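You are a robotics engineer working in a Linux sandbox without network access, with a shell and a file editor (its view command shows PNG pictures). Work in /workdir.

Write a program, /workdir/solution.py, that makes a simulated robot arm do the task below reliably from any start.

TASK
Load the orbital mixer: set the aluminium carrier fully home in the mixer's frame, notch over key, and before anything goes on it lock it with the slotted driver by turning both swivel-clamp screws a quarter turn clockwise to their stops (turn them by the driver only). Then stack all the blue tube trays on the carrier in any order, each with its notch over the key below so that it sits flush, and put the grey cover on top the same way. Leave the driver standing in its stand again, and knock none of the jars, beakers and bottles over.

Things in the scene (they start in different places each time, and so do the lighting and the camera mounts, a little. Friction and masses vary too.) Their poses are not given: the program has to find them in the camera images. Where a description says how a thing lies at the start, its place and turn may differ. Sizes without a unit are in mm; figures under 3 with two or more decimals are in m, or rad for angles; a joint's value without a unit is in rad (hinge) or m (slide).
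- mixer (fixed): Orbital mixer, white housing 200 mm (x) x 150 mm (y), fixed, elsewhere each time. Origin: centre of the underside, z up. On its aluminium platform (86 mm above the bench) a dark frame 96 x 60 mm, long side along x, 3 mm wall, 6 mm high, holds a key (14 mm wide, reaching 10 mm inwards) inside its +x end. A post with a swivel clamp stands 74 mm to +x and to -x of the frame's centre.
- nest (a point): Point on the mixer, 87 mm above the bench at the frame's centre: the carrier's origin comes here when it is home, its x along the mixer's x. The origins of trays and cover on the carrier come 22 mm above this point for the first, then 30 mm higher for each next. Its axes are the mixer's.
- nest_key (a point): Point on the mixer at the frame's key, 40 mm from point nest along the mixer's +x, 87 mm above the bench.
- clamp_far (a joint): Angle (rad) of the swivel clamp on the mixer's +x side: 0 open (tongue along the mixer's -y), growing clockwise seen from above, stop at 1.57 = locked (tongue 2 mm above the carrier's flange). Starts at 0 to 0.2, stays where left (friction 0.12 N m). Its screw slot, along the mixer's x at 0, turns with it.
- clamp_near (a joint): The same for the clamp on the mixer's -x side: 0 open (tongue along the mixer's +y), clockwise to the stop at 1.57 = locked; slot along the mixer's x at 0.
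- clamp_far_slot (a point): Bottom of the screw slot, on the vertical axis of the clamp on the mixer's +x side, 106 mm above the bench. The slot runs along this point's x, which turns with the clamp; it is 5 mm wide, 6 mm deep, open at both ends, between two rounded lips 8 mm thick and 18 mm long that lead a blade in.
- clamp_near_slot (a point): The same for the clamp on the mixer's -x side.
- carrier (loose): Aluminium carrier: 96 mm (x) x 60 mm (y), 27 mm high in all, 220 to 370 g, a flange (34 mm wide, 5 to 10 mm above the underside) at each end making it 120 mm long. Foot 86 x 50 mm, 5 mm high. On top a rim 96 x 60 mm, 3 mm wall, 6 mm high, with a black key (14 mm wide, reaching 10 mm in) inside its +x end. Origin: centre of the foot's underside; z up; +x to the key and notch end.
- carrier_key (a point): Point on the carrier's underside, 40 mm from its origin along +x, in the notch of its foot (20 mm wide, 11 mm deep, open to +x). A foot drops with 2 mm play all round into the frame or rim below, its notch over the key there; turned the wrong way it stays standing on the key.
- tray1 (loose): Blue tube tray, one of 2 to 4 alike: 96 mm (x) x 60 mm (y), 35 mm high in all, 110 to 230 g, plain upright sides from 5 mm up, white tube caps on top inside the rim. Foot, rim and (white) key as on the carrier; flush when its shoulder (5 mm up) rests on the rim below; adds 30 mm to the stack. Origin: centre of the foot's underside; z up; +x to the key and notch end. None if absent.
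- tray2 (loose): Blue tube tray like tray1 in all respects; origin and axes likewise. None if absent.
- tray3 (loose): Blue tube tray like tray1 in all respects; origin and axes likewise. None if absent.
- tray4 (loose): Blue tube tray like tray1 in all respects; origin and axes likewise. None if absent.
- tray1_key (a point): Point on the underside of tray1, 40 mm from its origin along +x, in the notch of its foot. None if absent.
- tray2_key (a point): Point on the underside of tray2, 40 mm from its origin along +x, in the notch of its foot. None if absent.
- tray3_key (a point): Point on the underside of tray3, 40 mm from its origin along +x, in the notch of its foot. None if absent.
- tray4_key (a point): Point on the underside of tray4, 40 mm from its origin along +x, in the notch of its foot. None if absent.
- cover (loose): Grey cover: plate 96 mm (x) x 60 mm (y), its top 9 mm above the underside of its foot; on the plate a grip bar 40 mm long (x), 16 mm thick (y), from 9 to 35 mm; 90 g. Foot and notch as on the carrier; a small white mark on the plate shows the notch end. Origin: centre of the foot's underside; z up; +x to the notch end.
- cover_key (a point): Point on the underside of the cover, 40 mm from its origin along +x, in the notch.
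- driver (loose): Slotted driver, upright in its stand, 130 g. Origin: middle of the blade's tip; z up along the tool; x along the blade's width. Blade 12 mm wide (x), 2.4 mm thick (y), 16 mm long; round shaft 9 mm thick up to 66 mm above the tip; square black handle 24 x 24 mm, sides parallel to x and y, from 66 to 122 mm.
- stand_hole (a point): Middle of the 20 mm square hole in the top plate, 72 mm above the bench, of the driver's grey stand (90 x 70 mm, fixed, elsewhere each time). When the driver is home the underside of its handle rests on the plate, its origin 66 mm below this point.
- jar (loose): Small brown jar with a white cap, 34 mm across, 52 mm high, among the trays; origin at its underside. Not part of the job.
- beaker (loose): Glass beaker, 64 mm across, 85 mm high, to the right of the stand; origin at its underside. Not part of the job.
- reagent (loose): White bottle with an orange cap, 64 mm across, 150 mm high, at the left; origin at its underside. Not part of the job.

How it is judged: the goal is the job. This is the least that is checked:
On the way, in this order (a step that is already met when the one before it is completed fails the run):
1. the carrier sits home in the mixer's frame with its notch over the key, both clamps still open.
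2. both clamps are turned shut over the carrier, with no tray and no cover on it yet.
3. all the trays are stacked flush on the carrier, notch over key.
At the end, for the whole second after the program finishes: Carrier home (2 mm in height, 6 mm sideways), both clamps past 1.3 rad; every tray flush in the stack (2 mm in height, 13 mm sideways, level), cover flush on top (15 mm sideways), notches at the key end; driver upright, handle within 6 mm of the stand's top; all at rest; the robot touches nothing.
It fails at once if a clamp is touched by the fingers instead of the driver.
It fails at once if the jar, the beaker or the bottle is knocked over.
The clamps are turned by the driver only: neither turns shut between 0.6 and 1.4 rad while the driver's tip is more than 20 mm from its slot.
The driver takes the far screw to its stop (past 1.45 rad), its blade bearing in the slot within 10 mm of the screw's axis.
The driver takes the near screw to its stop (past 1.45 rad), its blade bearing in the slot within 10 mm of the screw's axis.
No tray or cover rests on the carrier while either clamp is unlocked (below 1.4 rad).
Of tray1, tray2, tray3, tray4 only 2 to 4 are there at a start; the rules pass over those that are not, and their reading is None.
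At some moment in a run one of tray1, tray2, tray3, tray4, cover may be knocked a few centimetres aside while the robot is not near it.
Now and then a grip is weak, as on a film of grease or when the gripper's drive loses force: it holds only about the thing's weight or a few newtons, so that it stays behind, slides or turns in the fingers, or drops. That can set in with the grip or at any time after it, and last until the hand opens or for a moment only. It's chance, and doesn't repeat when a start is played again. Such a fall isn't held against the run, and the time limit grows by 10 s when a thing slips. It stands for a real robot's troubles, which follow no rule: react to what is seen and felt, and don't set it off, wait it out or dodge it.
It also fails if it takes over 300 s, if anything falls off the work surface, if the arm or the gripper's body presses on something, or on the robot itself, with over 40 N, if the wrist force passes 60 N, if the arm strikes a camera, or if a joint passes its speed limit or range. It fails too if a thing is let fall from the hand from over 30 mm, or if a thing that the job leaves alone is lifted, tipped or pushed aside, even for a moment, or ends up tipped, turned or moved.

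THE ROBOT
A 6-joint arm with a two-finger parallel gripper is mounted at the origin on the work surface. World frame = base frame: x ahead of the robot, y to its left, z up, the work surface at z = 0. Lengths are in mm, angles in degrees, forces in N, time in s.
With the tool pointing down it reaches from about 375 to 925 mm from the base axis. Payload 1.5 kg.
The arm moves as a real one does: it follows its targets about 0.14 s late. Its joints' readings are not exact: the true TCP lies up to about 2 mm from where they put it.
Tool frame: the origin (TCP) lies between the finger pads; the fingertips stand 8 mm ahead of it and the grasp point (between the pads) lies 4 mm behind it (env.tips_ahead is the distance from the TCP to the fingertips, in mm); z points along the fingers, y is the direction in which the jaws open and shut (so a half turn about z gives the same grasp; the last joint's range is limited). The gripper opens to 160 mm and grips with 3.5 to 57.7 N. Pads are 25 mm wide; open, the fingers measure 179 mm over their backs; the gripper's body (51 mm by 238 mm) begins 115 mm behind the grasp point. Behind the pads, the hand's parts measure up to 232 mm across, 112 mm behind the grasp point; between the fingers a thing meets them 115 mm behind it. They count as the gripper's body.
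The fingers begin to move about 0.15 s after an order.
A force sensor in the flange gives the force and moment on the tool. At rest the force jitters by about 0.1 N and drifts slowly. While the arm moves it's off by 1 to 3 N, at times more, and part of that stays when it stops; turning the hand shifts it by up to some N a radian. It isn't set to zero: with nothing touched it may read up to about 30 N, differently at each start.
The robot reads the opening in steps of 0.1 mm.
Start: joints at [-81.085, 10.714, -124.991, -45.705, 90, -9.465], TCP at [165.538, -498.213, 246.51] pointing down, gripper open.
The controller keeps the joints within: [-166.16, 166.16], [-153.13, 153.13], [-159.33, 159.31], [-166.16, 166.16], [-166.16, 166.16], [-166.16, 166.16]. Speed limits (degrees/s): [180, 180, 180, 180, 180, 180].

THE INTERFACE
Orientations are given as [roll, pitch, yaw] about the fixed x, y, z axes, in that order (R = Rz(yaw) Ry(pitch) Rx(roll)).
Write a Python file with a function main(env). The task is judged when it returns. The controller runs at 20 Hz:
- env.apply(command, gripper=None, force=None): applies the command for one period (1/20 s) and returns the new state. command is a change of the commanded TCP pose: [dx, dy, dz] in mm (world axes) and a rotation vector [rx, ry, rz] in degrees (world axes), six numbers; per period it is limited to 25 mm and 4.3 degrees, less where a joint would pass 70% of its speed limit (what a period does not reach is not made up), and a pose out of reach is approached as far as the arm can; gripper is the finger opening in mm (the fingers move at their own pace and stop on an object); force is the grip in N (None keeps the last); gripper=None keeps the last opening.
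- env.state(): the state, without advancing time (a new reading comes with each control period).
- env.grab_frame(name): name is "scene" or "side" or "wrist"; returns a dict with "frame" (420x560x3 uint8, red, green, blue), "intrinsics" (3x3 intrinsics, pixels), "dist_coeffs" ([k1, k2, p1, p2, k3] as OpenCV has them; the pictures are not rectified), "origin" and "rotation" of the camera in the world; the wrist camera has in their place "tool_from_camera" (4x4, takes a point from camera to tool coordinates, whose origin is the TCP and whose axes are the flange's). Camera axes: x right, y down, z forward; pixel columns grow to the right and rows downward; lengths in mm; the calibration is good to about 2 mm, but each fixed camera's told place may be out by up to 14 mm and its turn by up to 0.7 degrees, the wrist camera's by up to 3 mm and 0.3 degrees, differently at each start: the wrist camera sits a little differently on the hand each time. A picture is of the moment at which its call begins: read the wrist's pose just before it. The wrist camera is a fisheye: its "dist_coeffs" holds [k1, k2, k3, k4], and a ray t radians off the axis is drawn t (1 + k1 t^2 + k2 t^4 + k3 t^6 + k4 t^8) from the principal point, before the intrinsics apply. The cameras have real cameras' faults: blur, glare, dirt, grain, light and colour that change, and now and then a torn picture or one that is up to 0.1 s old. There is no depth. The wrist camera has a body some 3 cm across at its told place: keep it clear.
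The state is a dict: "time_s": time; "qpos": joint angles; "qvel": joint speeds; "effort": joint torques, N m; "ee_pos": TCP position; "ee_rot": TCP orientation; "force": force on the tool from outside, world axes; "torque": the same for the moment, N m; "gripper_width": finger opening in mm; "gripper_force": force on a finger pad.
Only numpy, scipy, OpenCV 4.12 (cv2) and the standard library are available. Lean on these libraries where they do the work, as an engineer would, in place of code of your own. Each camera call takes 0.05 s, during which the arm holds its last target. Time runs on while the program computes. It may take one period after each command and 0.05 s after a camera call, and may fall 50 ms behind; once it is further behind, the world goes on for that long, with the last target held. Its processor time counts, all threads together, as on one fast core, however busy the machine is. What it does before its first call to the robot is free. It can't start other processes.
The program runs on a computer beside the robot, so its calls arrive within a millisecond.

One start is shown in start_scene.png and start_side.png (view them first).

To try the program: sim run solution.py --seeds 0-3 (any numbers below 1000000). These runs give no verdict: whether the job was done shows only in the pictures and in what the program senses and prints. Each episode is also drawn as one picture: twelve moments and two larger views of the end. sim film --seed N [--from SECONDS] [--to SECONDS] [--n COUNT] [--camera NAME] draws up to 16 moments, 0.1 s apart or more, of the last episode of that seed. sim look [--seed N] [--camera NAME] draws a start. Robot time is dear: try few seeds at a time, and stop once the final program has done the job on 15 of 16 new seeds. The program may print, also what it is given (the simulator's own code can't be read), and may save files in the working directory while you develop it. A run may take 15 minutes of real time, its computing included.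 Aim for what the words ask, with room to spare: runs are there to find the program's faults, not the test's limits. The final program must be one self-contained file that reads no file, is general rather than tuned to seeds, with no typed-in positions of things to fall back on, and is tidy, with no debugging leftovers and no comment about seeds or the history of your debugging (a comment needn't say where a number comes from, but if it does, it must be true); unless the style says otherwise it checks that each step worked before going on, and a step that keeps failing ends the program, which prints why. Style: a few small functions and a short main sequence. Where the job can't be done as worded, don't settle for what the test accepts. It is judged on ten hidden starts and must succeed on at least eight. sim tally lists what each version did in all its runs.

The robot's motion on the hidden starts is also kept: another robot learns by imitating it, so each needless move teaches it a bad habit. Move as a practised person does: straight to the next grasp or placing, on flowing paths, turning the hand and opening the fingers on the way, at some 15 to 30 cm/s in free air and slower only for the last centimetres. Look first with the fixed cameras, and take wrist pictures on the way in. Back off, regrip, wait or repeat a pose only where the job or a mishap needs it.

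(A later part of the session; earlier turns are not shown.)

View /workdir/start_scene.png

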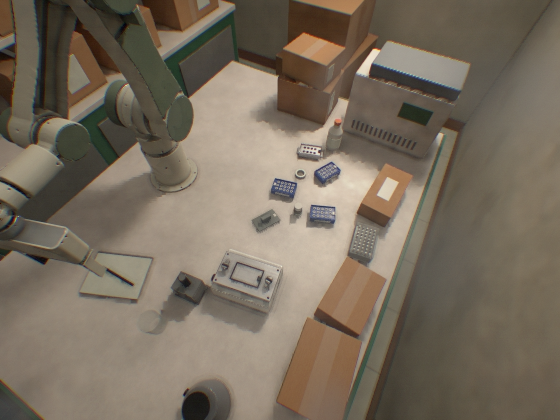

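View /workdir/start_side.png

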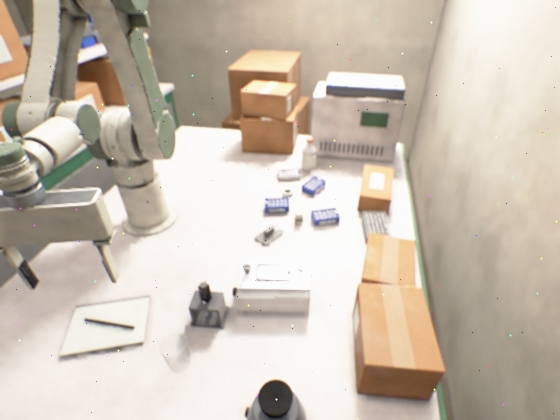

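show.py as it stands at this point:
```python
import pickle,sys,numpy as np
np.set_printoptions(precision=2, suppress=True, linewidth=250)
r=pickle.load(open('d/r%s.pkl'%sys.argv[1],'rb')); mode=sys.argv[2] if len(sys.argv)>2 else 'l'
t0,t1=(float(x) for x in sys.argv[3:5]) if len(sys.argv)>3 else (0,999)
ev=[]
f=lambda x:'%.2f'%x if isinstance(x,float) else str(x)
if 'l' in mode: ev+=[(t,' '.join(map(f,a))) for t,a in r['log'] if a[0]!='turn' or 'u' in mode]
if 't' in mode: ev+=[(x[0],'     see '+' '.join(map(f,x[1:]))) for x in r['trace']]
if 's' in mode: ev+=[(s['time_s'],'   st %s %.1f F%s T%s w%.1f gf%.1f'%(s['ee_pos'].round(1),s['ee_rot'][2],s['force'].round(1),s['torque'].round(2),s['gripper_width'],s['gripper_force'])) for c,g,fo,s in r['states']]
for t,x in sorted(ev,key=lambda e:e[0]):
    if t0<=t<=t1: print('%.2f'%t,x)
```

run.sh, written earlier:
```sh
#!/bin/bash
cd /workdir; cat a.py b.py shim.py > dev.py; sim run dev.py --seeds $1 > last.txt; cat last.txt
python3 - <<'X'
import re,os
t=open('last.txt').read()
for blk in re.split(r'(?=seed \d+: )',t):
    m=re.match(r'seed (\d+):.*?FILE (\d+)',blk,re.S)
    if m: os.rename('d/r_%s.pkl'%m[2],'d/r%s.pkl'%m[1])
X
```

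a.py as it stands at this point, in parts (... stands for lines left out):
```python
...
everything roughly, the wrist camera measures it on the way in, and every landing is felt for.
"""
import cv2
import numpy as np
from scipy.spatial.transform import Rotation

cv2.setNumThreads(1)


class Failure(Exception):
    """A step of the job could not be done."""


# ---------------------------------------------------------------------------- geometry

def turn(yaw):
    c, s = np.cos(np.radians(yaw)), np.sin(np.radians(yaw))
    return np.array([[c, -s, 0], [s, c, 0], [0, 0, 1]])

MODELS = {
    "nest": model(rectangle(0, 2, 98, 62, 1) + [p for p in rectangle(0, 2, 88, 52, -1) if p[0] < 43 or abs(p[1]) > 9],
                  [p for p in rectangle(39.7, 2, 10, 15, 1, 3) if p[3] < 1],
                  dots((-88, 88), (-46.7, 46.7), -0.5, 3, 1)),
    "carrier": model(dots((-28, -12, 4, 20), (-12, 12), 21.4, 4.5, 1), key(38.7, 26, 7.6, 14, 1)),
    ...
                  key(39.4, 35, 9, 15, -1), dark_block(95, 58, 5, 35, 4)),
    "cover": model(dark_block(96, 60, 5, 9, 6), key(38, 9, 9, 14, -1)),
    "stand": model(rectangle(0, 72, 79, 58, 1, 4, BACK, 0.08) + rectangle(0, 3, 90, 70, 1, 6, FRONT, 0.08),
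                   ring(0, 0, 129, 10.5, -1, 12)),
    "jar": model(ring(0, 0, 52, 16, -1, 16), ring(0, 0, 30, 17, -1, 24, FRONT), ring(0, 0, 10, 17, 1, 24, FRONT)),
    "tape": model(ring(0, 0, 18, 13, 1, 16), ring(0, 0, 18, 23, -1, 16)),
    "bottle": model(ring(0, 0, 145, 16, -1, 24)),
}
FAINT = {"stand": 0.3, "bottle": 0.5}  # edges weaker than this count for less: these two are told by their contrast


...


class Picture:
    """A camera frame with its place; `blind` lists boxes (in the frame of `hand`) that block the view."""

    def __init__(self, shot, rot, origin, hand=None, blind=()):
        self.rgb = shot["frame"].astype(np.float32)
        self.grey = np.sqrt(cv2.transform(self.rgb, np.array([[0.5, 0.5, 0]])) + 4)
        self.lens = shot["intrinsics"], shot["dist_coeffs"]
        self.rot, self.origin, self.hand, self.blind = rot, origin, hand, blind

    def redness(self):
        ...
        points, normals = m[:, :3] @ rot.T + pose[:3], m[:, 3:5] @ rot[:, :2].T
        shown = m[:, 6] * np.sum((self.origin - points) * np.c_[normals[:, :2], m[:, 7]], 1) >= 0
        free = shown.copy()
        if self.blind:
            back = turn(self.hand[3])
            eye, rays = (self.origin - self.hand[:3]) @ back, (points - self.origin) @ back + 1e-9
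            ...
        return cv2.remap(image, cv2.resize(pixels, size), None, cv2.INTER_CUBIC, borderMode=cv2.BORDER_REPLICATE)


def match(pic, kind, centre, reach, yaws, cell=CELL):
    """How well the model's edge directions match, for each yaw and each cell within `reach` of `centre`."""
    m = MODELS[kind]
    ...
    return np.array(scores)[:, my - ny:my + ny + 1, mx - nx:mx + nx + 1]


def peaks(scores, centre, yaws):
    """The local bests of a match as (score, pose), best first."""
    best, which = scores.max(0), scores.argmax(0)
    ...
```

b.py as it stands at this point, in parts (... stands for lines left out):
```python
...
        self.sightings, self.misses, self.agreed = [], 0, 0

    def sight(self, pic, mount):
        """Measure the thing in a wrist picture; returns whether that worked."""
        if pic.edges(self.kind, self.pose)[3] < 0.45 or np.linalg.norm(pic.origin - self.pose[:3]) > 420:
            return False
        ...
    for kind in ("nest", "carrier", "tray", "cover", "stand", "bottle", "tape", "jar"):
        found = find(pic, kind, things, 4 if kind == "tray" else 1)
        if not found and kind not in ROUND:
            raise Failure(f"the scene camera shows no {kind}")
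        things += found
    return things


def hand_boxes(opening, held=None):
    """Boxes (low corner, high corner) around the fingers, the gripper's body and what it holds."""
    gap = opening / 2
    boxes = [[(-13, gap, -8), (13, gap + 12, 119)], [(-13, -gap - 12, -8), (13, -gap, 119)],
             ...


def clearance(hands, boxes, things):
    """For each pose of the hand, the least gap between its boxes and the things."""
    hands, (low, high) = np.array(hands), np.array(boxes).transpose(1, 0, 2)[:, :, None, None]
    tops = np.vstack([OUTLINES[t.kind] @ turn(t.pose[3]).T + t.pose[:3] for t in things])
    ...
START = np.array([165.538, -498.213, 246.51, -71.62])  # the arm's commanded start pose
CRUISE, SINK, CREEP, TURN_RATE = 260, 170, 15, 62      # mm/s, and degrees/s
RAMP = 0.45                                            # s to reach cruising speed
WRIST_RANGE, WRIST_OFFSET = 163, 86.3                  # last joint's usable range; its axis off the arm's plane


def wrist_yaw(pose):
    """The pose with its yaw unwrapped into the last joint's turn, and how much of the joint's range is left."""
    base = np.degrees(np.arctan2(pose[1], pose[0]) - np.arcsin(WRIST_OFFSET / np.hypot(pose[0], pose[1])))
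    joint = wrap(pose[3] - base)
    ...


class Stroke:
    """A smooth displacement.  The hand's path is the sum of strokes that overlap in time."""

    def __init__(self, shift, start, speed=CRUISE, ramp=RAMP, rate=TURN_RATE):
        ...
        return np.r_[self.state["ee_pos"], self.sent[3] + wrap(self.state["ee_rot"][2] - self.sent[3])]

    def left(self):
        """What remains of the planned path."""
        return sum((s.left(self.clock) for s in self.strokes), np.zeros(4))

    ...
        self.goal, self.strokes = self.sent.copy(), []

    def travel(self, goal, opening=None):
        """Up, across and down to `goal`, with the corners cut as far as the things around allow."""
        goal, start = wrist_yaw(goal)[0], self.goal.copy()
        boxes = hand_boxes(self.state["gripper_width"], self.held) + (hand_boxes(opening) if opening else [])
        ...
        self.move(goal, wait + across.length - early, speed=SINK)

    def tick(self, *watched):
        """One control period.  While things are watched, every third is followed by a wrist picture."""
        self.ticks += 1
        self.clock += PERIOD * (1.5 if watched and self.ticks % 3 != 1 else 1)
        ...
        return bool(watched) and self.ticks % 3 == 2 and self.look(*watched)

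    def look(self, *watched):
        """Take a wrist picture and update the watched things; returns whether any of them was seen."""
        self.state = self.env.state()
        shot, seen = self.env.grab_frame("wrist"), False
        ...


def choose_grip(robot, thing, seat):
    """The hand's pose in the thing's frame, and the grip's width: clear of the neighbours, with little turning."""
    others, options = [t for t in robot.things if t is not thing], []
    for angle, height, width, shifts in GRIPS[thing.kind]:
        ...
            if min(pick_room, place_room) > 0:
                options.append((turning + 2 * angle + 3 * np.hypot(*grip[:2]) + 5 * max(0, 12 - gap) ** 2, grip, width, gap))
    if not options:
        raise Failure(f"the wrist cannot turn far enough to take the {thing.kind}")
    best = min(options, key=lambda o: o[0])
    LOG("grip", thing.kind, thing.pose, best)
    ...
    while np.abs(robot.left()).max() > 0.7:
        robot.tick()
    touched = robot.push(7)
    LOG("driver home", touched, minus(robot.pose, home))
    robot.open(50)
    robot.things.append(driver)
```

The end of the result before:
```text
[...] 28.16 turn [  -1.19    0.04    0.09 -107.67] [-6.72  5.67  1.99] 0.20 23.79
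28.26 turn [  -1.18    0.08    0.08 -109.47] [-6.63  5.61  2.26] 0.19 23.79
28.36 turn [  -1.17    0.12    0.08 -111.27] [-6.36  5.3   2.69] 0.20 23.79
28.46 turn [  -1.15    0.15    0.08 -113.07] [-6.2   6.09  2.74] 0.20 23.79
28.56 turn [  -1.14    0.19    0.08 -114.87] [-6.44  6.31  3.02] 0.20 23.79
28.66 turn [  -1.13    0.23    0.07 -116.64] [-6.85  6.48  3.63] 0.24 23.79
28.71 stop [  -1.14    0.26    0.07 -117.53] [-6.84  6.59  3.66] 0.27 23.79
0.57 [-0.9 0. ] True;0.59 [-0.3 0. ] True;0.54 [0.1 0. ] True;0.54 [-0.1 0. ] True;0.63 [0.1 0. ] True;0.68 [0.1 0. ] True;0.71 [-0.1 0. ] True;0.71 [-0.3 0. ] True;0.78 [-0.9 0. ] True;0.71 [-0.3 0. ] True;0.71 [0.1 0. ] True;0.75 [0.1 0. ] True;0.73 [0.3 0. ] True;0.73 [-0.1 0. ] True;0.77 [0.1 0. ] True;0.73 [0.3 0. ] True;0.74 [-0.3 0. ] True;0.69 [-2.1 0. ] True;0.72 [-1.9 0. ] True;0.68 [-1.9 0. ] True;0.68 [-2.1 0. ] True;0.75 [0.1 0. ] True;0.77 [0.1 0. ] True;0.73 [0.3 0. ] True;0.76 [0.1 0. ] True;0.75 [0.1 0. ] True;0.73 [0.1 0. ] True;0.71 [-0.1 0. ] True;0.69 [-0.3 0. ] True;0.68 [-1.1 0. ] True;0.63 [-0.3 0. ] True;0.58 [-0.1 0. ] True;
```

```bash
cd /workdir; python3 - <<'E'
s=open('a.py').read()
s=s.replace('''    """A step of the job could not be done."""
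''','''    """A step of the job could not be done."""


class Mishap(Exception):
    """A try at a step went wrong in a way that another try can mend."""
''')
s=s.replace("import numpy as np\n","import numpy as np\nfrom scipy import ndimage\n")
s=s.replace("[p for p in rectangle(39.7, 2, 10, 15, 1, 3) if p[3] < 1]","[p for p in key(39.7, 2, 10, 15, 1) if p[3] < 1]")
s=s.replace('''                   ring(0, 0, 129, 10.5, -1, 12)),''','''                   [p for p in rectangle(0, 72, 64, 58, -1, 8, FRONT) if p[4]], ring(0, 0, 128, 10.5, -1, 16)),''')
s=s.replace('"stand": 0.3,','"stand": 0.25,')
s=s.replace('''`blind` lists boxes (in the frame of `hand`) that block the view."""

    def __init__(self, shot, rot, origin, hand=None, blind=()):''','''for the wrist camera also the hand's axes and place, and the boxes
    about the hand that block the view."""

    def __init__(self, shot, rot, origin, tool=None, hand=None, blind=()):''')
s=s.replace("self.rot, self.origin, self.hand, self.blind = rot, origin, hand, blind","self.rot, self.origin, self.tool, self.hand, self.blind = rot, origin, tool, hand, blind")
s=s.replace("if self.blind:","if len(self.blind):")
s=s.replace("def match(pic, kind, centre, reach, yaws, cell=CELL):","def match(pic, kind, centre, reach, yaws):")
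i=s.index("def match("); j=s.index("def peaks(")
s=s[:i]+s[i:j].replace("/ cell","/ CELL").replace("- cell *","- CELL *").replace("z, cell)","z, CELL)")+s[j:]
open('a.py','w').write(s)
E
cat > b.py <<'E'
# ---------------------------------------------------------------------------- keeping track of things

ALL_ROUND, AHEAD = np.arange(-180, 180, 6), np.arange(-45, 46, 3)
LEAST_SCORE = {"nest": 0.45, "carrier": 0.6, "tray": 0.55, "cover": 0.62, "stand": 0.2}


class Thing:
    """Something whose pose is known to within a few millimetres, and is refined from wrist pictures."""
    held, memory, blur = False, 5, 1

    def __init__(self, kind, pose):
        self.kind, self.pose, self.expected = kind, np.array(pose, float), np.array(pose, float)
        self.doubt = np.array([100, 100, 0.3, 100])  # of the expected pose
        self.sightings, self.misses, self.agreed = [], 0, 0

    def spot(self, pic, others):
        return search(pic, self.kind, self.expected, (12, 12), self.expected[3] + np.array([-4, 0, 4]))[0]

    def sight(self, pic, mount, others):
        """Measure the thing in a wrist picture; returns whether that worked."""
        if pic.edges(self.kind, self.pose)[3] < 0.5 or np.linalg.norm(pic.origin - self.pose[:3]) > 420:
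            return False
        score, pose = self.spot(pic, others)
        pose, cov, share = fit(pic, self.kind, pose)
        TRACE(self, score, share, pose, score > LEAST_SCORE[self.kind] and share > 0.4)
        if score < LEAST_SCORE[self.kind] or share < 0.4 or abs(pose[2] - self.pose[2]) > 25:
            self.misses += 1
            return False
        # How an error of the camera's mount (shift in mm, turn in degrees) moves this measurement.
        ray = pose[:3] + [0, 0, np.median(MODELS[self.kind][:, 2])] - pic.origin
        effect = np.zeros((4, 6))
        effect[:3, :3], effect[3, 3:] = pic.tool, pic.tool[2]
        effect[:3, 3:] = np.radians(np.cross(pic.tool.T, ray).T)
        spread = self.blur * max(1, np.linalg.norm(ray) / 200) ** 3
        whiten = np.linalg.inv(np.linalg.cholesky(0.5 * cov + np.diag([0.1, 0.1, 0.5, 0.1]) ** 2)) / spread
        self.sightings = self.sightings[1 - self.memory:] + [(pose - effect @ mount, effect, whiten)]
        # A stale or torn picture stands alone: the pose follows only sightings that agree.
        recent = self.recent(mount)
        support = [sum(np.abs(minus(a, b) / [3, 3, 8, 3]).max() < self.blur for b in recent) for a in recent]
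        self.misses, self.agreed = 0, max(support)
        if self.agreed > 1 or len(recent) == 1:
            self.pose = recent[np.argmax(support)]
        return True

    def recent(self, mount):
        return [raw + effect @ mount for raw, effect, _ in self.sightings[:-4:-1]]

    def seen_height(self, mount):
        return np.median([pose[2] for pose in self.recent(mount)]) if self.sightings else self.pose[2]


class Loose(Thing):
    """Something known only roughly: it may be some centimetres off, or the other way round."""

    def spot(self, pic, others):
        lost = (self.misses > 1 or not self.sightings) and self.kind != "nest"
        yaws = ALL_ROUND if lost else np.add.outer([0, 180], self.pose[3] + np.array([-5, 0, 5])).ravel()
        scores = match(pic, self.kind, self.pose, (65, 65) if lost else (35, 35), yaws)
        scores[np.abs(wrap(yaws - self.pose[3])) > 135] -= 0.05
        rivals = [t for t in others if t.kind == self.kind and t is not self and abs(t.pose[2] - self.pose[2]) < 12]
        own = (found for found in peaks(scores, self.pose, yaws) if all(apart(found[1], t.pose) > 45 for t in rivals))
        return next(own, (0, self.pose))


class Stand(Thing):
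    """The driver's stand.  Shadows look much like it, so the matches of all pictures are pooled."""
    memory, blur, votes, count = 12, 3, 0, 0

    def spot(self, pic, others):
        self.votes, self.count = self.votes + match(pic, "stand", self.expected, (45, 45), AHEAD), self.count + 1
        score, pose = peaks(self.votes, self.expected, AHEAD)[0]
        self.votes = ndimage.shift(self.votes, np.r_[0, (self.expected - pose)[1::-1] / CELL], order=0, mode="nearest")
        self.expected = pose
        return score / self.count, pose


class Held(Thing):
    """Something in the fingers; its pose is in the frame of the hand, midway between the pads."""
    held, memory = True, 3

    def __init__(self, kind, pose):
        super().__init__(kind, pose)
        self.doubt[1], self.slid = 0.15, False

    def sight(self, pic, mount, others):
        seen = super().sight(pic, mount, others)
        if len(self.sightings) > 1 and self.seen_height(mount) < self.expected[2] - (6 if self.kind == "cover" else 3.5):
            self.expected[2], self.slid = self.seen_height(mount), True
        return seen


class HeldDriver:
    """The driver in the fingers, known by the outline of its handle."""
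    kind, held, sightings, misses = "driver", True, (), 0

    def __init__(self, pose):
        self.pose, self.expected, self.slid = pose, pose.copy(), False
        self.shifts, self.slides = [0], [0, 0]

    def contrast(self, pic, shifts, slides):
        """How sharp the handle's upper rear and lower front edges are, if it is shifted forward or has slid down."""
        total = 0
        for x, z in ((-10.7, 122), (10.7, 66)):
            points = np.broadcast_arrays(self.expected[0] + x + shifts[:, None, None] + np.array([[-0.8], [0.8]]),
                                         np.arange(-4, 5, 2), self.expected[2] + z - slides[:, None, None])
            pixels = pic.project(np.stack(points, -1)).astype(np.float32).reshape(len(shifts), -1, 2)
            rear, front = np.log(cv2.remap(pic.grey, pixels, None, cv2.INTER_CUBIC)).reshape(-1, 2, 5).mean(2).T
            total = total + np.sqrt(np.maximum((front - rear) * np.sign(x), 0))
        return total

    def sight(self, pic, mount, others):
        shifts, slides = np.arange(-5, 5.1, 0.2), np.arange(0, 42, 1.0)
        shifted = self.contrast(pic, shifts, np.zeros_like(shifts))
        slid = self.contrast(pic, np.full_like(slides, np.median(self.shifts)), slides)
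        moved = abs(shifts[shifted.argmax()] - np.median(self.shifts)) > 2.5 and len(self.shifts) > 3
        self.slides.append(slides[slid.argmax()] if slid.max() > shifted.max() + (-0.05 if moved else 0.05) else 0)
        self.slid = np.median(self.slides[-3:]) > 4
        if self.slides[-1] == 0 and not self.slid:
            self.shifts.append(shifts[shifted.argmax()])
        self.pose = self.expected + [np.median(self.shifts), 0, -np.median(self.slides[-3:]) * self.slid, 0]
        TRACE(self, shifted.max(), slid.max(), np.array([self.shifts[-1], self.slides[-1]]), True)
        return True


def adjust(things, mount):
    """Robust least squares over all sightings: updates the things' poses, returns the wrist camera's mount error."""
    things = [t for t in things if t.sightings]
    size = 6 + 4 * len(things)
    info, pull = np.zeros((size, size)), np.zeros(size)
    info[:6, :6] = np.diag(1 / np.array([1.7, 1.7, 1.7, 0.2, 0.2, 0.7]) ** 2)
    pull[:6] = -info[:6, :6] @ mount
    rows, errors = [], []
    for i, thing in enumerate(things):
        own = slice(6 + 4 * i, 10 + 4 * i)
        info[own, own], pull[own] = np.diag(thing.doubt ** -2), minus(thing.expected, thing.pose) / thing.doubt ** 2
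        for raw, effect, whiten in thing.sightings:
            rows.append(np.zeros((4, size)))
            rows[-1][:, :6], rows[-1][:, own] = -whiten @ effect, whiten
            errors.append(whiten @ minus(raw + effect @ mount, thing.pose))
    rows, errors, change = np.array(rows), np.array(errors), np.zeros(size)
    for scale in (12, 6, 3, 3):
        weight = 1 / (1 + np.sum((errors - rows @ change) ** 2, 1) / scale ** 2) ** 2
        weighted = (rows * weight[:, None, None]).reshape(-1, size).T
        change = np.linalg.solve(info + weighted @ rows.reshape(-1, size), pull + weighted @ errors.ravel())
    for thing, step in zip(things, change[6:].reshape(-1, 4)):
        thing.pose = thing.pose + step
    return mount + change[:6]


# ---------------------------------------------------------------------------- the first look

BENCH, BENCH_REACH = np.array([540, 0, 0.0]), (210, 520)  # the part of the bench in front of the arm
NEST_HEIGHT = 87
ROUND = ("bottle", "tape", "jar")
KEEP_OFF = {"nest": 120, "carrier": 62, "tray": 62, "cover": 60, "stand": 120, "bottle": 75, "tape": 30, "jar": 25}


def fixed_picture(env, name):
    shots = [env.grab_frame(name) for _ in range(3)]
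    shot = dict(shots[0], frame=np.median([s["frame"] for s in shots], 0))
    return Picture(shot, Rotation.from_euler("xyz", shot["rotation"], degrees=True).as_matrix(), shot["origin"])


def find(scene, side, kind, known, least=0.2):
    """The poses, best first, at which the scene camera shows a kind of thing on the bench, clear of those known."""
    centre = BENCH + [0, 60 * (kind == "bottle"), NEST_HEIGHT * (kind == "nest")]
    yaws = [0] if kind in ROUND else AHEAD if kind == "stand" else ALL_ROUND
    for score, pose in search(scene, kind, centre, BENCH_REACH, yaws):
        if score < least or any(apart(pose, t.pose) < max(KEEP_OFF[kind], KEEP_OFF.get(t.kind, 0)) for t in known):
            continue
        if kind == "tray" and score + scene.blueness(pose) + side.blueness(pose) < 0.8:
            continue
        if kind == "jar" and all(apart(pose, t.pose) > 230 for t in known if t.kind == "tray"):
            continue
        yield pose


def survey(env):
    scene, side, things = fixed_picture(env, "scene"), fixed_picture(env, "side"), []
    for kind in KEEP_OFF:
        for _, pose in zip(range(4 if kind == "tray" else 1), find(scene, side, kind, things)):
            things.append((Stand if kind == "stand" else Loose)(kind, pose))
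        if kind not in ROUND and not any(t.kind == kind for t in things):
            raise Failure(f"the scene camera shows no {kind}")
    return things


# ---------------------------------------------------------------------------- the room things take up

SIZE = {"carrier": (120, 60, 27), "tray": (96, 60, 35), "cover": (96, 60, 35), "driver": (24, 24, 122)}
OUTLINES = {kind: np.array(edges)[:, :3] for kind, edges in {
    "nest": rectangle(0, 0, 204, 154, 0, 9) + rectangle(0, 5, 96, 60, 0, 9) + dots((-74, 74), (0,), 25, 12, 0),
    "carrier": rectangle(0, 27, 96, 60, 0) + rectangle(0, 10, 120, 34, 0),
    "tray": rectangle(0, 35, 96, 60, 0),
    "cover": rectangle(0, 9, 96, 60, 0) + rectangle(0, 35, 40, 16, 0),
    "stand": rectangle(0, 72, 90, 70, 0, 9) + ring(0, 0, 72, 14, 0),
    "driver": rectangle(0, 124, 24, 24, 0),
    "bottle": ring(0, 0, 150, 19, 0, 12) + ring(0, 0, 125, 34, 0, 16),
    "tape": ring(0, 0, 22, 27, 0, 16),
    "jar": ring(0, 0, 52, 21, 0, 12),
}.items()}


def hand_boxes(opening, held=None):
    """Boxes (low corner, high corner) around the fingers, the gripper's body and what it holds."""
    gap = opening / 2
    boxes = [[(-13, gap, -8), (13, gap + 12, 119)], [(-13, -gap - 12, -8), (13, -gap, 119)],
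             [(-25, -119, 116), (25, 119, 185)]]
    if held:
        length, width, height = SIZE[held.kind]
        half = np.abs(turn(held.pose[3])) @ [length / 2, width / 2, 0]
        boxes.append([held.pose[:3] - half, held.pose[:3] + half + [0, 0, height]])
    return boxes


def clearance(hands, boxes, things):
    """For each pose of the hand, the least gap between its boxes and the things."""
    hands, (low, high) = np.array(hands), np.array(boxes).transpose(1, 0, 2)[:, :, None, None]
    tops = np.vstack([OUTLINES[t.kind] @ turn(t.pose[3]).T + t.pose[:3] for t in things])
    tops = tops[np.min(np.linalg.norm(tops[:, None, :2] - hands[::3, :2], axis=2), 1) < 190]
    local = (tops - hands[:, None, :3]) @ np.array([turn(yaw) for yaw in hands[:, 3]])
    gaps = np.maximum((low - local).max(3), (local - high)[..., :2].max(3))
    return gaps.min((0, 2), initial=100)


# ---------------------------------------------------------------------------- the arm

PERIOD = 0.05
START = np.array([165.538, -498.213, 246.51, -71.62])  # the arm's commanded start pose
CRUISE, SINK, CREEP, TURN_RATE = 260, 170, 14, 62      # mm/s, and degrees/s
WRIST_RANGE, WRIST_OFFSET = 162, 86.3                  # the last joint's usable range; its axis off the arm's plane
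FIRM, FIRMEST = 22, 57                                 # grip, N


def wrist_yaw(pose):
    """The pose with its yaw unwrapped into the last joint's turn, and how much of the joint's range is left."""
    base = np.degrees(np.arctan2(pose[1], pose[0]) - np.arcsin(WRIST_OFFSET / np.hypot(pose[0], pose[1])))
    joint = wrap(pose[3] - base)
    return np.r_[pose[:3], base + joint], WRIST_RANGE - abs(joint)


class Stroke:
    """A smooth displacement.  The hand's path is the sum of strokes that overlap in time."""

    def __init__(self, shift, start, speed=CRUISE, ramp=0.45, rate=TURN_RATE):
        cruise = max(np.linalg.norm(shift[:3]) / speed, abs(shift[3]) / rate)
        self.shift, self.start = shift, start
        self.ramp = min(ramp, max(np.sqrt(cruise * ramp), 0.2))
        self.length = max(cruise, self.ramp) + self.ramp

    def left(self, time):
        def area(t):  # under a raised-cosine step in speed
            u = np.clip(t / self.ramp, 0, 1)
            return self.ramp * (u - np.sin(np.pi * u) / np.pi) / 2 + np.maximum(t - self.ramp, 0)
        t, cruise = np.minimum(time - self.start, self.length), self.length - self.ramp
        return np.multiply.outer(1 - (area(t) - area(t - cruise)) / cruise, self.shift)


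class Robot:
    def __init__(self, env, things):
        self.env, self.state = env, env.state()
        self.sent, self.goal, self.strokes = START.copy(), START.copy(), []
        self.clock, self.ticks = 0.0, 0
        self.opening, self.next_opening, self.squeeze = 160, None, FIRM
        self.things, self.held = things, None     # what stands around, and what is in the fingers
        self.measured, self.mount = [], np.zeros(6)
        self.surveyed = {t: t.pose.copy() for t in things}

    @property
    def pose(self):
        return np.r_[self.state["ee_pos"], self.sent[3] + wrap(self.state["ee_rot"][2] - self.sent[3])]

    @property
    def width(self):
        return self.state["gripper_width"]

    def left(self):
        """What remains of the planned path."""
        return sum((s.left(self.clock) for s in self.strokes), np.zeros(4))

    def sideways_left(self):
        return np.abs(self.left()[[0, 1, 3]]).max()

    def move(self, goal, delay=0, **pace):
        self.strokes.append(Stroke(goal - self.goal, self.clock + delay, **pace))
        self.goal = np.array(goal, float)

    def steer(self, goal):
        """Bend the path so that it ends at `goal`."""
        self.move(self.goal + minus(goal, self.goal), speed=120, rate=30)

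    def halt(self):
        self.goal, self.strokes = self.sent.copy(), []

    def travel(self, goal, opening=None):
        """Up, across and down to `goal`, with the corners cut as far as the things around allow."""
        goal, start = wrist_yaw(goal)[0], self.goal.copy()
        boxes = hand_boxes(self.width, self.held) + (hand_boxes(opening) if opening else [])
        across = Stroke((goal - start) * [1, 1, 0, 1], 0)
        times = np.linspace(0, across.length, 30)
        path = goal - across.left(times)
        between = np.all([np.abs(path - end)[:, [0, 1, 3]].max(1) > 2.5 for end in (start, goal)], 0)

        def clear(heights):
            path[:, 2] = heights
            return not between.any() or clearance(path[between], boxes, self.things).min() > 12

        top = max(start[2] + 30 * bool(self.held), goal[2])
        while not clear(top):
            top += 8
        rise, sink = Stroke(up(top - start[2]), 0), Stroke(up(goal[2] - top), 0, SINK)
        wait = next(d for d in np.arange(0.35 * bool(self.held), rise.length + 0.5, 0.1)
                    if clear(top - rise.left(times + d)[:, 2]))
        early = next(d for d in np.r_[np.arange(min(sink.length - 0.2, across.length), 0, -0.1), 0]
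                     if clear(goal[2] - rise.left(times + wait)[:, 2] - sink.left(times - across.length + d)[:, 2]))
        if opening:  # the fingers move once they have left what stood between them
            self.next_opening = self.clock + wait + 0.15, opening
        self.move(start + rise.shift)
        self.move(self.goal + across.shift, wait)
        self.move(goal, wait + across.length - early, speed=SINK)

    def tick(self, *watched):
        """One control period.  While things are watched, every third is followed by a wrist picture."""
        self.ticks += 1
        self.clock += PERIOD * (1.5 if watched and self.ticks % 3 != 1 else 1)  # makes up for the picture's period
        if self.next_opening and self.clock >= self.next_opening[0]:
            self.opening, self.next_opening = self.next_opening[1], None
        if self.held and (self.held.slid or self.state["gripper_force"] < 0.8 * self.squeeze):
            self.squeeze = FIRMEST
        step = self.goal - self.left() - self.sent
        step /= max(1, np.linalg.norm(step[:3]) / 24, abs(step[3]) / 4.25)
        self.state = self.env.apply([*step[:3], 0, 0, step[3]], gripper=self.opening, force=self.squeeze)
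        self.sent += step
        self.strokes = [s for s in self.strokes if s.start + s.length > self.clock]
        return bool(watched) and self.ticks % 3 == 2 and self.look(*watched)

    def finish(self, *watched):
        while self.strokes:
            self.tick(*watched)

    def wrist_picture(self, shot, of_held=False):
        """The picture placed in the world or, for looking at what is held, in the frame of the hand."""
        angles, place = ((180, 0, 0), np.zeros(3)) if of_held else (self.state["ee_rot"], self.state["ee_pos"])
        tool, told = Rotation.from_euler("xyz", angles, degrees=True).as_matrix(), shot["tool_from_camera"]
        rot = tool @ Rotation.from_rotvec(self.mount[3:], degrees=True).as_matrix() @ told[:3, :3]
        blind = np.array(hand_boxes(self.width, None if of_held else self.held)) + [[-2, -1, 0], [2, 1, 0]]
        return Picture(shot, rot, place + tool @ (told[:3, 3] + self.mount[:3]), tool, np.r_[place, angles[2]], blind)

    def look(self, *watched):
        """Take a wrist picture and update the watched things; returns whether any of them was seen."""
        self.state = self.env.state()
        shot = self.env.grab_frame("wrist")
        seen = [t for t in watched if t.sight(self.wrist_picture(shot, t.held), self.mount, self.things)]
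        if any(t.sightings for t in seen):
            self.measured += [t for t in seen if t not in self.measured]
            self.mount = adjust(self.measured, self.mount)
            self.realign()
        return bool(seen)

    def realign(self):
        """Take the scene camera's error, as the nest and the carrier show it, out of the places it gave."""
        marks = [t for t in self.surveyed if t.kind in ("nest", "carrier") and t.agreed > 1]
        for thing, pose in self.surveyed.items():
            if marks and not thing.sightings:
                thing.pose[:2] = pose[:2] + np.average([(t.pose - self.surveyed[t])[:2] for t in marks], 0,
                                                       [1 / (apart(pose, self.surveyed[t]) + 1) for t in marks])

    def push(self, height, speed=CREEP):
        """Creep down as far as `height`; stops on contact and returns whether there was any."""
        self.move(np.r_[self.goal[:2], height, self.goal[3]], speed=speed, ramp=0.1)
        forces, spare = [self.state["force"][2]], 5
        while spare:
            self.tick()
            spare -= not self.strokes
            forces.append(self.state["force"][2])
            if forces[-1] - np.median(forces) > (4 if len(forces) > 7 else 10):
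                self.halt()
                self.goal[2] = self.pose[2] + 0.2
                return True
        return False

    def close(self, width, squeeze):
        """Close the fingers on something of that width."""
        self.opening, self.next_opening, self.squeeze = 0, None, squeeze
        for count in range(20):
            before = self.width
            self.tick()
            if count > 3 and abs(self.width - before) < 0.3:
                break
        if abs(self.width - width) > 3:
            raise Mishap(f"the fingers closed to {self.width:.0f} mm, not {width} mm")

    def open(self, opening, *watched):
        self.opening, self.held = opening, None
        for _ in range(20):
            self.tick(*watched)
            if self.width > opening - 4:
                break


def reach(robot, thing, hand, width, hover, also=()):
    """Bring the open fingers around a thing, measuring it on the way in; `hand` says where to grip it now."""
    planned, patience = None, 30
    while planned is None or thing.agreed < 2 or thing.misses or robot.sideways_left() > 3:
        if planned is None or np.abs(minus(thing.pose, planned)).max() > 12:
            planned = thing.pose.copy()
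            robot.travel(hand(replan=True) + up(hover), width() + SPARE)
        if robot.tick(thing, *also) and np.abs(minus(thing.pose, planned)).max() <= 12:
            robot.steer(hand() + up(hover))
        patience -= not robot.strokes
        if patience < 0:
            raise Mishap(f"the {thing.kind} is not to be seen where it was")
    while robot.next_opening or abs(robot.width - robot.opening) > 30:
        robot.tick()
    robot.move(robot.goal - up(hover), speed=150)
    while robot.left()[2] < -45:
        if robot.tick(thing) and np.abs(minus(hand(), robot.goal)).max() < 4:
            robot.steer(hand())
    robot.finish()
    LOG("at grip", thing.kind, minus(robot.pose, hand()), thing.pose, robot.mount)


def carry(robot, goal, *watched):
    """Take what is held to `goal()`, watching it and the place it goes to."""
    width = robot.width
    robot.travel(goal())
    while np.abs(robot.left()).max() > 0.7:
        in_flight = robot.sideways_left() > 2 or robot.left()[2] < -25
        if robot.tick(*[robot.held, *watched] * int(in_flight)):
            robot.steer(goal())
        if robot.width < width - 4:
            raise Mishap(f"the {robot.held.kind} slipped from the fingers")


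def settle(robot, hand, tries, seated, speed=CREEP):
    """Lower onto `hand`, and while `seated` denies it, lift and try again with the next of the offsets."""
    for offset in [None, *tries]:
        if offset:
            robot.move(robot.goal + up(3))
            robot.move(np.r_[compose(hand, np.array(offset))[:2], robot.goal[2], hand[3] + offset[3]], delay=0.25)
            robot.finish()
        touched = robot.push(hand[2] - 4, speed)
        LOG("landed", offset, touched, minus(robot.pose, hand))
        if seated(robot.pose[2] - hand[2]):
            return touched
    return None


# ---------------------------------------------------------------------------- carrier, trays and cover

HOVER, SPARE = 70, 16  # height of the last look above a grip; how much wider than a thing the fingers open
STEP = {"nest": 0, "carrier": 22, "tray": 30}  # from a thing's origin to that of the next one on it
AROUND = [(2.4 * x, 2.4 * y, 0, 0) for x, y in ((-1, 0), (1, 0), (0, 1), (0, -1), (-1, 1), (-1, -1), (1, -1), (1, 1))]
# Ways to grip a thing: turn of the hand against it, height, width, shifts along the pads.
GRIPS = {"carrier": [(0, 17, 60, (0, -8, 8, -16, 16, -24, 24))],
         "tray": [(0, 18, 60, (0, -8, 8, -16, 16, -24, 24)), (90, 22, 96, (0, -10, 10))],
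         "cover": [(0, 21, 16, (0,)), (90, 21, 40, (0,))]}


def seat_on(below):
    return np.r_[below.pose[:2], below.expected[2] + STEP[below.kind], below.pose[3]]


def choose_grip(robot, thing, seat):
    """The hand's pose in the thing's frame, and the grip's width: clear of the neighbours, with little turning."""
    others, options = [t for t in robot.things if t is not thing], []
    for angle, height, width, shifts in GRIPS[thing.kind]:
        grips = [compose(np.array([0, 0, height, angle + flip]), np.array([shift, 0, 0, 0]))
                 for flip in (0, 180) for shift in shifts]
        gaps = clearance([compose(thing.pose, g) for g in grips], hand_boxes(width + SPARE), others)
        for grip, gap in zip(grips, gaps):
            (here, room_here), (there, room_there) = (wrist_yaw(compose(p, grip)) for p in (thing.pose, seat))
            turning = abs(here[3] - robot.sent[3]) + abs(there[3] - here[3]) + 0.7 * abs(there[3])
            cost = turning + 2 * angle + 3 * np.hypot(*grip[:2]) + 5 * max(0, 12 - gap) ** 2
            if min(room_here, room_there) > 0:
                options.append((cost, grip, width, gap))
    if not options:
        raise Failure(f"the wrist cannot turn far enough to take the {thing.kind}")
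    LOG("grip", thing.kind, thing.pose, min(options, key=lambda o: o[0]))
    return min(options, key=lambda o: o[0])[1:3]


def pick(robot, thing, below, also):
    choice = []

    def hand(replan=False):
        if replan:
            choice[:] = choose_grip(robot, thing, seat_on(below))
        return compose(thing.pose, choice[0])

    reach(robot, thing, hand, lambda: choice[1], HOVER, also)
    robot.close(choice[1], FIRM)
    robot.things.remove(thing)
    robot.held = Held(thing.kind, compose(invert(robot.pose), thing.pose) * [1, 0, 1, 1])


def put_back(robot, hand):
    """Set a thing that hangs askew in the fingers down where it came from."""
    carry(robot, lambda: hand + up(40))
    robot.held, robot.squeeze = None, 5
    while robot.push(hand[2], 25) and robot.pose[2] > hand[2] + 6 and robot.state["force"][2] < 25:
        robot.move(robot.goal - up(1))
    raise Mishap("it had turned in the fingers")


def place(robot, below, came_from):
    """Carry the held thing over `below`, lower it until it sits, let go, and check that it does."""
    held, width = robot.held, robot.width

    def hand():
        return compose(seat_on(below), invert(held.pose))

    def seated(height):
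        if height > 1.8:  # it stands on the rim, unless it has slid down in the fingers
            for _ in range(3):
                robot.look(held)
            return height + held.seen_height(robot.mount) - in_hand < 2.5 and held.agreed > 1
        return True

    carry(robot, lambda: hand() + up(8 + 4 * held.slid), below)
    LOG("above", minus(robot.pose, hand()), "held", held.pose, held.slid, "below", below.pose, robot.mount)
    if held.misses > 3 and came_from is not None:
        put_back(robot, came_from)
    in_hand, goal = held.pose[2], hand()
    felt = settle(robot, goal, AROUND, seated) and abs(robot.pose[2] - goal[2]) < 1.8 and not held.slid
    HOOK(robot, below)
    placed = Thing(held.kind, np.r_[compose(robot.pose, held.pose)[:2], seat_on(below)[2:]])
    placed.memory = 20
    robot.open(width + SPARE, placed)
    for _ in range(4):
        if placed.agreed < 2:
            robot.look(placed)
    error = compose(invert(seat_on(below)), placed.pose)
    LOG("placed", placed.agreed, felt, error, placed.seen_height(robot.mount) - placed.expected[2])
    flush = felt or placed.agreed > 1 and placed.seen_height(robot.mount) < placed.expected[2] + 2.5
    if not flush or np.abs(error[[0, 1, 3]]).max() > 4.5:
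        raise Mishap(f"the {held.kind} does not sit flush")
    robot.things.append(placed)
    return placed


def find_again(robot, kind, seat):
    """Stop, let go, and look for a thing that has gone astray: first close by, then all over the bench."""
    robot.halt()
    robot.open(max(robot.width + SPARE * (robot.width > 10 and not robot.opening), robot.opening))
    robot.move(robot.goal + up(45))
    for _ in range(3):
        robot.finish()
        robot.open(max(robot.width, 76))
        found, pic = [], robot.wrist_picture(robot.env.grab_frame("wrist"))
        for z in {0, 30, NEST_HEIGHT, seat[2]}:
            centre = np.r_[compose(robot.pose, np.array([40, 0, 0, 0]))[:2], z]
            for score, pose in search(pic, kind, centre, (120, 130), ALL_ROUND)[:4] * int(z < robot.pose[2]):
                if all(np.abs(pose - t.pose)[:3].max() > 25 or t.kind != kind for t in robot.things):
                    found.append((score + 0.03 * (z == 0), pose))
        score, pose = max(found, key=lambda f: f[0], default=(0, None))
        LOG("find_again", score, pose)
        if score > LEAST_SCORE[kind] + 0.08:
            height = fit(pic, kind, pose)[0][2]
            return Loose(kind, pose + up((height - pose[2]) * (abs(height - pose[2]) > 7 and height > 0)))
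        for pose in find(fixed_picture(robot.env, "scene"), fixed_picture(robot.env, "side"), kind, robot.things, 0.6):
            return Loose(kind, pose)
        back = compose(robot.goal, np.array([-70, 0, 35, 0]))
        robot.travel(back if 400 < apart(back, (0, 0)) < 800 else robot.goal + up(60))
    raise Failure(f"the {kind} is lost: it lies nowhere upright")


def load(robot, thing, below, also=()):
    """Put a thing on `below`; returns it in its new place."""
    for attempt in range(5):
        try:
            pick(robot, thing, below, also)
            return place(robot, below, robot.goal.copy() if attempt < 2 else None)
        except Mishap as mishap:
            print(f"{thing.kind}: {mishap}")
            LOG("MISHAP", mishap)
            robot.things = [t for t in robot.things if t is not thing]
            thing = find_again(robot, thing.kind, seat_on(below))
            robot.things.append(thing)
    raise Failure(f"the {thing.kind} could not be put in place in five tries")


# ---------------------------------------------------------------------------- the clamps

DRIVER_HOME, DRIVER_GRIP = 6, 86  # height of the blade's tip in the stand; of the grip above the tip
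DRIVER_SQUEEZE = 35               # N
SLOT_HEIGHT, SLOT_OUT = 19, 74    # the slots' bottom above the nest, and out from it
STOP_TORQUE = 0.3                 # N m, about twice what turns a screw


def grip_driver(robot, shift):
    robot.close(24, DRIVER_SQUEEZE)
    robot.held = HeldDriver(np.array([shift, 0, -DRIVER_GRIP, 0.0]))


def take_driver(robot, stand):
    """Grip the driver in its stand; returns the hand's pose there."""
    def hand(replan=False):
        return stand.pose + up(DRIVER_HOME + DRIVER_GRIP)

    driver = Thing("driver", stand.pose + up(DRIVER_HOME))
    robot.things.append(driver)
    try:
        reach(robot, stand, hand, lambda: 34, 58)
    finally:
        robot.things.remove(driver)
    grip_driver(robot, compose(invert(robot.pose), stand.pose)[0])
    LOG("driver", robot.width, robot.held.pose)
    return robot.goal.copy()


def regrip_driver(robot, hand):
    """With the driver standing on its tip or in its stand, take a fresh grip at the usual height."""
    shift = robot.held.pose[0]
    LOG("REGRIP")
    robot.open(34)
    robot.move(hand, speed=80)
    robot.finish()
    grip_driver(robot, shift)


def lift_driver(robot):
    """Draw the driver up from where it stands, and grip it anew if it stays behind."""
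    rest = robot.goal.copy()
    for _ in range(3):
        robot.move(rest + up(20), speed=50)
        while robot.left()[2] > 6:
            robot.tick(robot.held)
        if robot.squeeze < FIRMEST and robot.held.slides[-1] < 3:
            return
        robot.finish(robot.held)
        if not robot.held.slid:
            return
        robot.move(rest + up(max(3, 20 + DRIVER_GRIP + robot.held.pose[2])), speed=40)
        robot.finish()
        regrip_driver(robot, rest)
    raise Failure("the driver keeps sliding out of the fingers")


def turn_screw(robot, nest, side, carrier):
    """Put the blade into the slot on the nest's +x or -x side and turn it clockwise until the stop is felt."""
    def hand(angle):
        slot = compose(nest.pose, np.array([SLOT_OUT * side, 0, 0, -angle]))
        return compose(np.r_[slot[:2], NEST_HEIGHT + SLOT_HEIGHT, slot[3]], invert(robot.held.pose))

    angle = 6  # midway between the angles at which a clamp starts
    for _ in range(3):
        lift_driver(robot)
        carry(robot, lambda: hand(angle) + up(10 + 4 * robot.held.slid), carrier)
        LOG("over slot", robot.held.pose, nest.pose, robot.mount)
        others = [(0, 0, 0, angle - a) for a in (36, 66, 90, 6) if abs(a - angle) > 12]
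        if settle(robot, hand(angle), others, lambda height: height < (4 if robot.held.slid else 2)) is None:
            raise Failure("the blade does not go into the slot")
        angle = wrap(nest.pose[3] - robot.goal[3])
        if robot.held.slid:
            regrip_driver(robot, np.r_[robot.goal[:2], NEST_HEIGHT + SLOT_HEIGHT + DRIVER_GRIP, robot.goal[3]])
        torque, force = robot.state["torque"][2], robot.state["force"]
        robot.move(robot.goal + hand(108) - hand(angle) + up(0.5), ramp=0.3, rate=70)
        robot.move(robot.goal + hand(138) - hand(108), delay=robot.strokes[-1].length - 0.3, rate=18, ramp=0.3)
        stopped = False
        while robot.strokes and not stopped and np.linalg.norm(robot.state["force"] - force) < 35:
            robot.tick()
            stopped = robot.state["torque"][2] - torque > STOP_TORQUE
            LOG("turn", minus(robot.pose, hand(0)), robot.state["force"] - force, robot.state["torque"][2] - torque, robot.width)
        turned, straying = wrap(nest.pose[3] - robot.pose[3]), apart(robot.pose, robot.sent)
        LOG("stop", stopped, turned, straying, robot.state["force"] - force, robot.state["torque"][2] - torque, robot.width)
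        robot.halt()
        robot.move(np.r_[robot.goal[:3], robot.pose[3] + 18])  # takes the load off the blade
        while robot.left()[3] > 3:
            robot.tick()
        carrier.sightings = []  # the clamp's tongue may have nudged it
        if stopped and turned > 105 and straying < 7 and robot.width < 26:
            return
        print(f"clamp: no clean stop after {turned:.0f} degrees")
        angle = np.clip(turned - 25, 6, 90)
    raise Failure("a clamp does not turn to its stop")


def return_driver(robot, home):
    def hand():
        return home - up(DRIVER_GRIP + robot.held.pose[2])

    lift_driver(robot)
    carry(robot, lambda: hand() + up(72))  # the tip is just above the hole
    along = [(x, 0, 0, 0) for x in (-6, 6, -12, 12)]
    if settle(robot, hand() + up(64), along, lambda height: height < -1, speed=35) is None:
        raise Failure("the driver does not go into its stand")
    robot.move(robot.goal - up(55), speed=120)
    while robot.left()[2] < -0.7:
        robot.tick()
    robot.push(home[2] - 3)
    LOG("driver home", minus(robot.pose, home))
    if robot.width < 20 or robot.pose[2] > hand()[2] + 6:
        raise Failure("the driver is not home in its stand")
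    robot.open(44)


def lock_clamps(robot, nest, carrier, stand):
    sides = [1, -1]
    for _ in range(4):
        try:
            home = take_driver(robot, stand)
            while sides:
                turn_screw(robot, nest, sides[0], carrier)
                sides.pop(0)
            return_driver(robot, home)
            robot.things.append(Thing("driver", stand.pose + up(DRIVER_HOME)))
            return
        except Mishap as mishap:
            print(f"driver: {mishap}")
            LOG("MISHAP", mishap)
            robot.halt()
            robot.open(50)
            if apart(robot.pose, stand.pose) > 15:
                [robot.look(carrier) for _ in range(3)]; robot.env.grab_frame("scene")
                raise Failure("the driver has fallen")
    raise Failure("the driver could not be taken from its stand in four tries")


# ---------------------------------------------------------------------------- the job

def pass_over(robot, stand, nest):
    """Set out for the carrier by way of the stand and the mixer, measuring both in passing."""
    nest.memory, robot.opening = 30, 60 + SPARE
    robot.move(wrist_yaw(compose(nest.pose, np.array([-60, 0, 85, 0])))[0])
    while np.linalg.norm(robot.left()[:3]) > 60:
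        robot.tick(stand, nest)


def main(env):
    try:
        robot = Robot(env, survey(env))
        LOG([(t.kind, t.pose.copy()) for t in robot.things])
        nest, carrier, cover, stand = (next(t for t in robot.things if t.kind == kind)
                                       for kind in ("nest", "carrier", "cover", "stand"))
        trays = sorted((t for t in robot.things if t.kind == "tray"), key=lambda t: apart(t.pose, nest.pose))

        pass_over(robot, stand, nest)
        top = load(robot, carrier, nest, also=(nest, stand))
        lock_clamps(robot, nest, top, stand)
        for thing in trays + [cover]:
            top = load(robot, thing, top)
        robot.move(robot.goal + up(70))
        robot.finish()
        print(f"done: carrier locked, {len(trays)} trays and the cover stacked")
    except Failure as failure:
        print(f"stopped: {failure}")
E
cat >> shim.py <<'E'
def HOOK(*a): pass
E
cat > hook.py <<'E'
def HOOK(robot, below):
    held=robot.held; g=robot.goal.copy()+up(1.0); robot.move(g); robot.finish()
    nest=next(t for t in robot.things if t.kind=='nest'); lvl=len([t for t in robot.things if t.pose[2]>80 and t.kind!='nest'])+1
    res=[]
    for d in ([1,0],[-1,0],[0,1],[0,-1]):
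        sh=np.r_[turn(nest.pose[3])@[*d,0],0]
        a=(2*lvl+2.5)
        c=g.copy(); c[:2]=compose(nest.pose,invert(held.pose))[:2]
        robot.move(c+a*sh,speed=30); robot.finish(); [robot.tick() for _ in range(4)]
        robot.look(held); 
        R=Rotation.from_euler('xyz',robot.state['ee_rot'],degrees=True).as_matrix()
        p=robot.state['ee_pos']+R@(held.pose[:3]*[1,-1,-1])
        res.append(compose(invert(nest.pose),np.r_[p,0])[:2]); LOG('wall',d,res[-1],robot.state['force'])
    LOG('CENTRE',held.kind,(res[0][0]+res[1][0])/2,(res[2][1]+res[3][1])/2,'range',res[0][0]-res[1][0],res[2][1]-res[3][1])
    robot.move(c,speed=30); robot.finish(); robot.push(g[2]-3)
E
sed -i 's/cat a.py b.py shim.py/cat a.py b.py shim.py $2/' run.sh; ./run.sh 11 hook.py; python3 show.py 11 l | cut -c1-230
```

```text
seed 11: ran (83.4 s, 7.6 s of it while the program computed)
  peaks (forces smoothed over 0.04 s; joint_speed as a share of its limit): {'wrist_N': 18.76, 'joint_speed': 0.48}
  printed:
    clamp: no clean stop after 137 degrees
    clamp: no clean stop after 137 degrees
    tray: the tray is not to be seen where it was
    tray: the tray is not to be seen where it was
    tray: the tray is not to be seen where it was
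    tray: the tray is not to be seen where it was
    tray: the tray is not to be seen where it was
    stopped: the tray could not be put in place in five tries
    END 81.425 FILE 1799223089836478603
seed 11 drawn, picture: /workdir/pics/film_48_11.png
1 run
Traceback (most recent call last):
  File "/workdir/show.py", line 3, in <module>
    r=pickle.load(open('d/r%s.pkl'%sys.argv[1],'rb')); mode=sys.argv[2] if len(sys.argv)>2 else 'l'
ModuleNotFoundError: No module named 'program'
```

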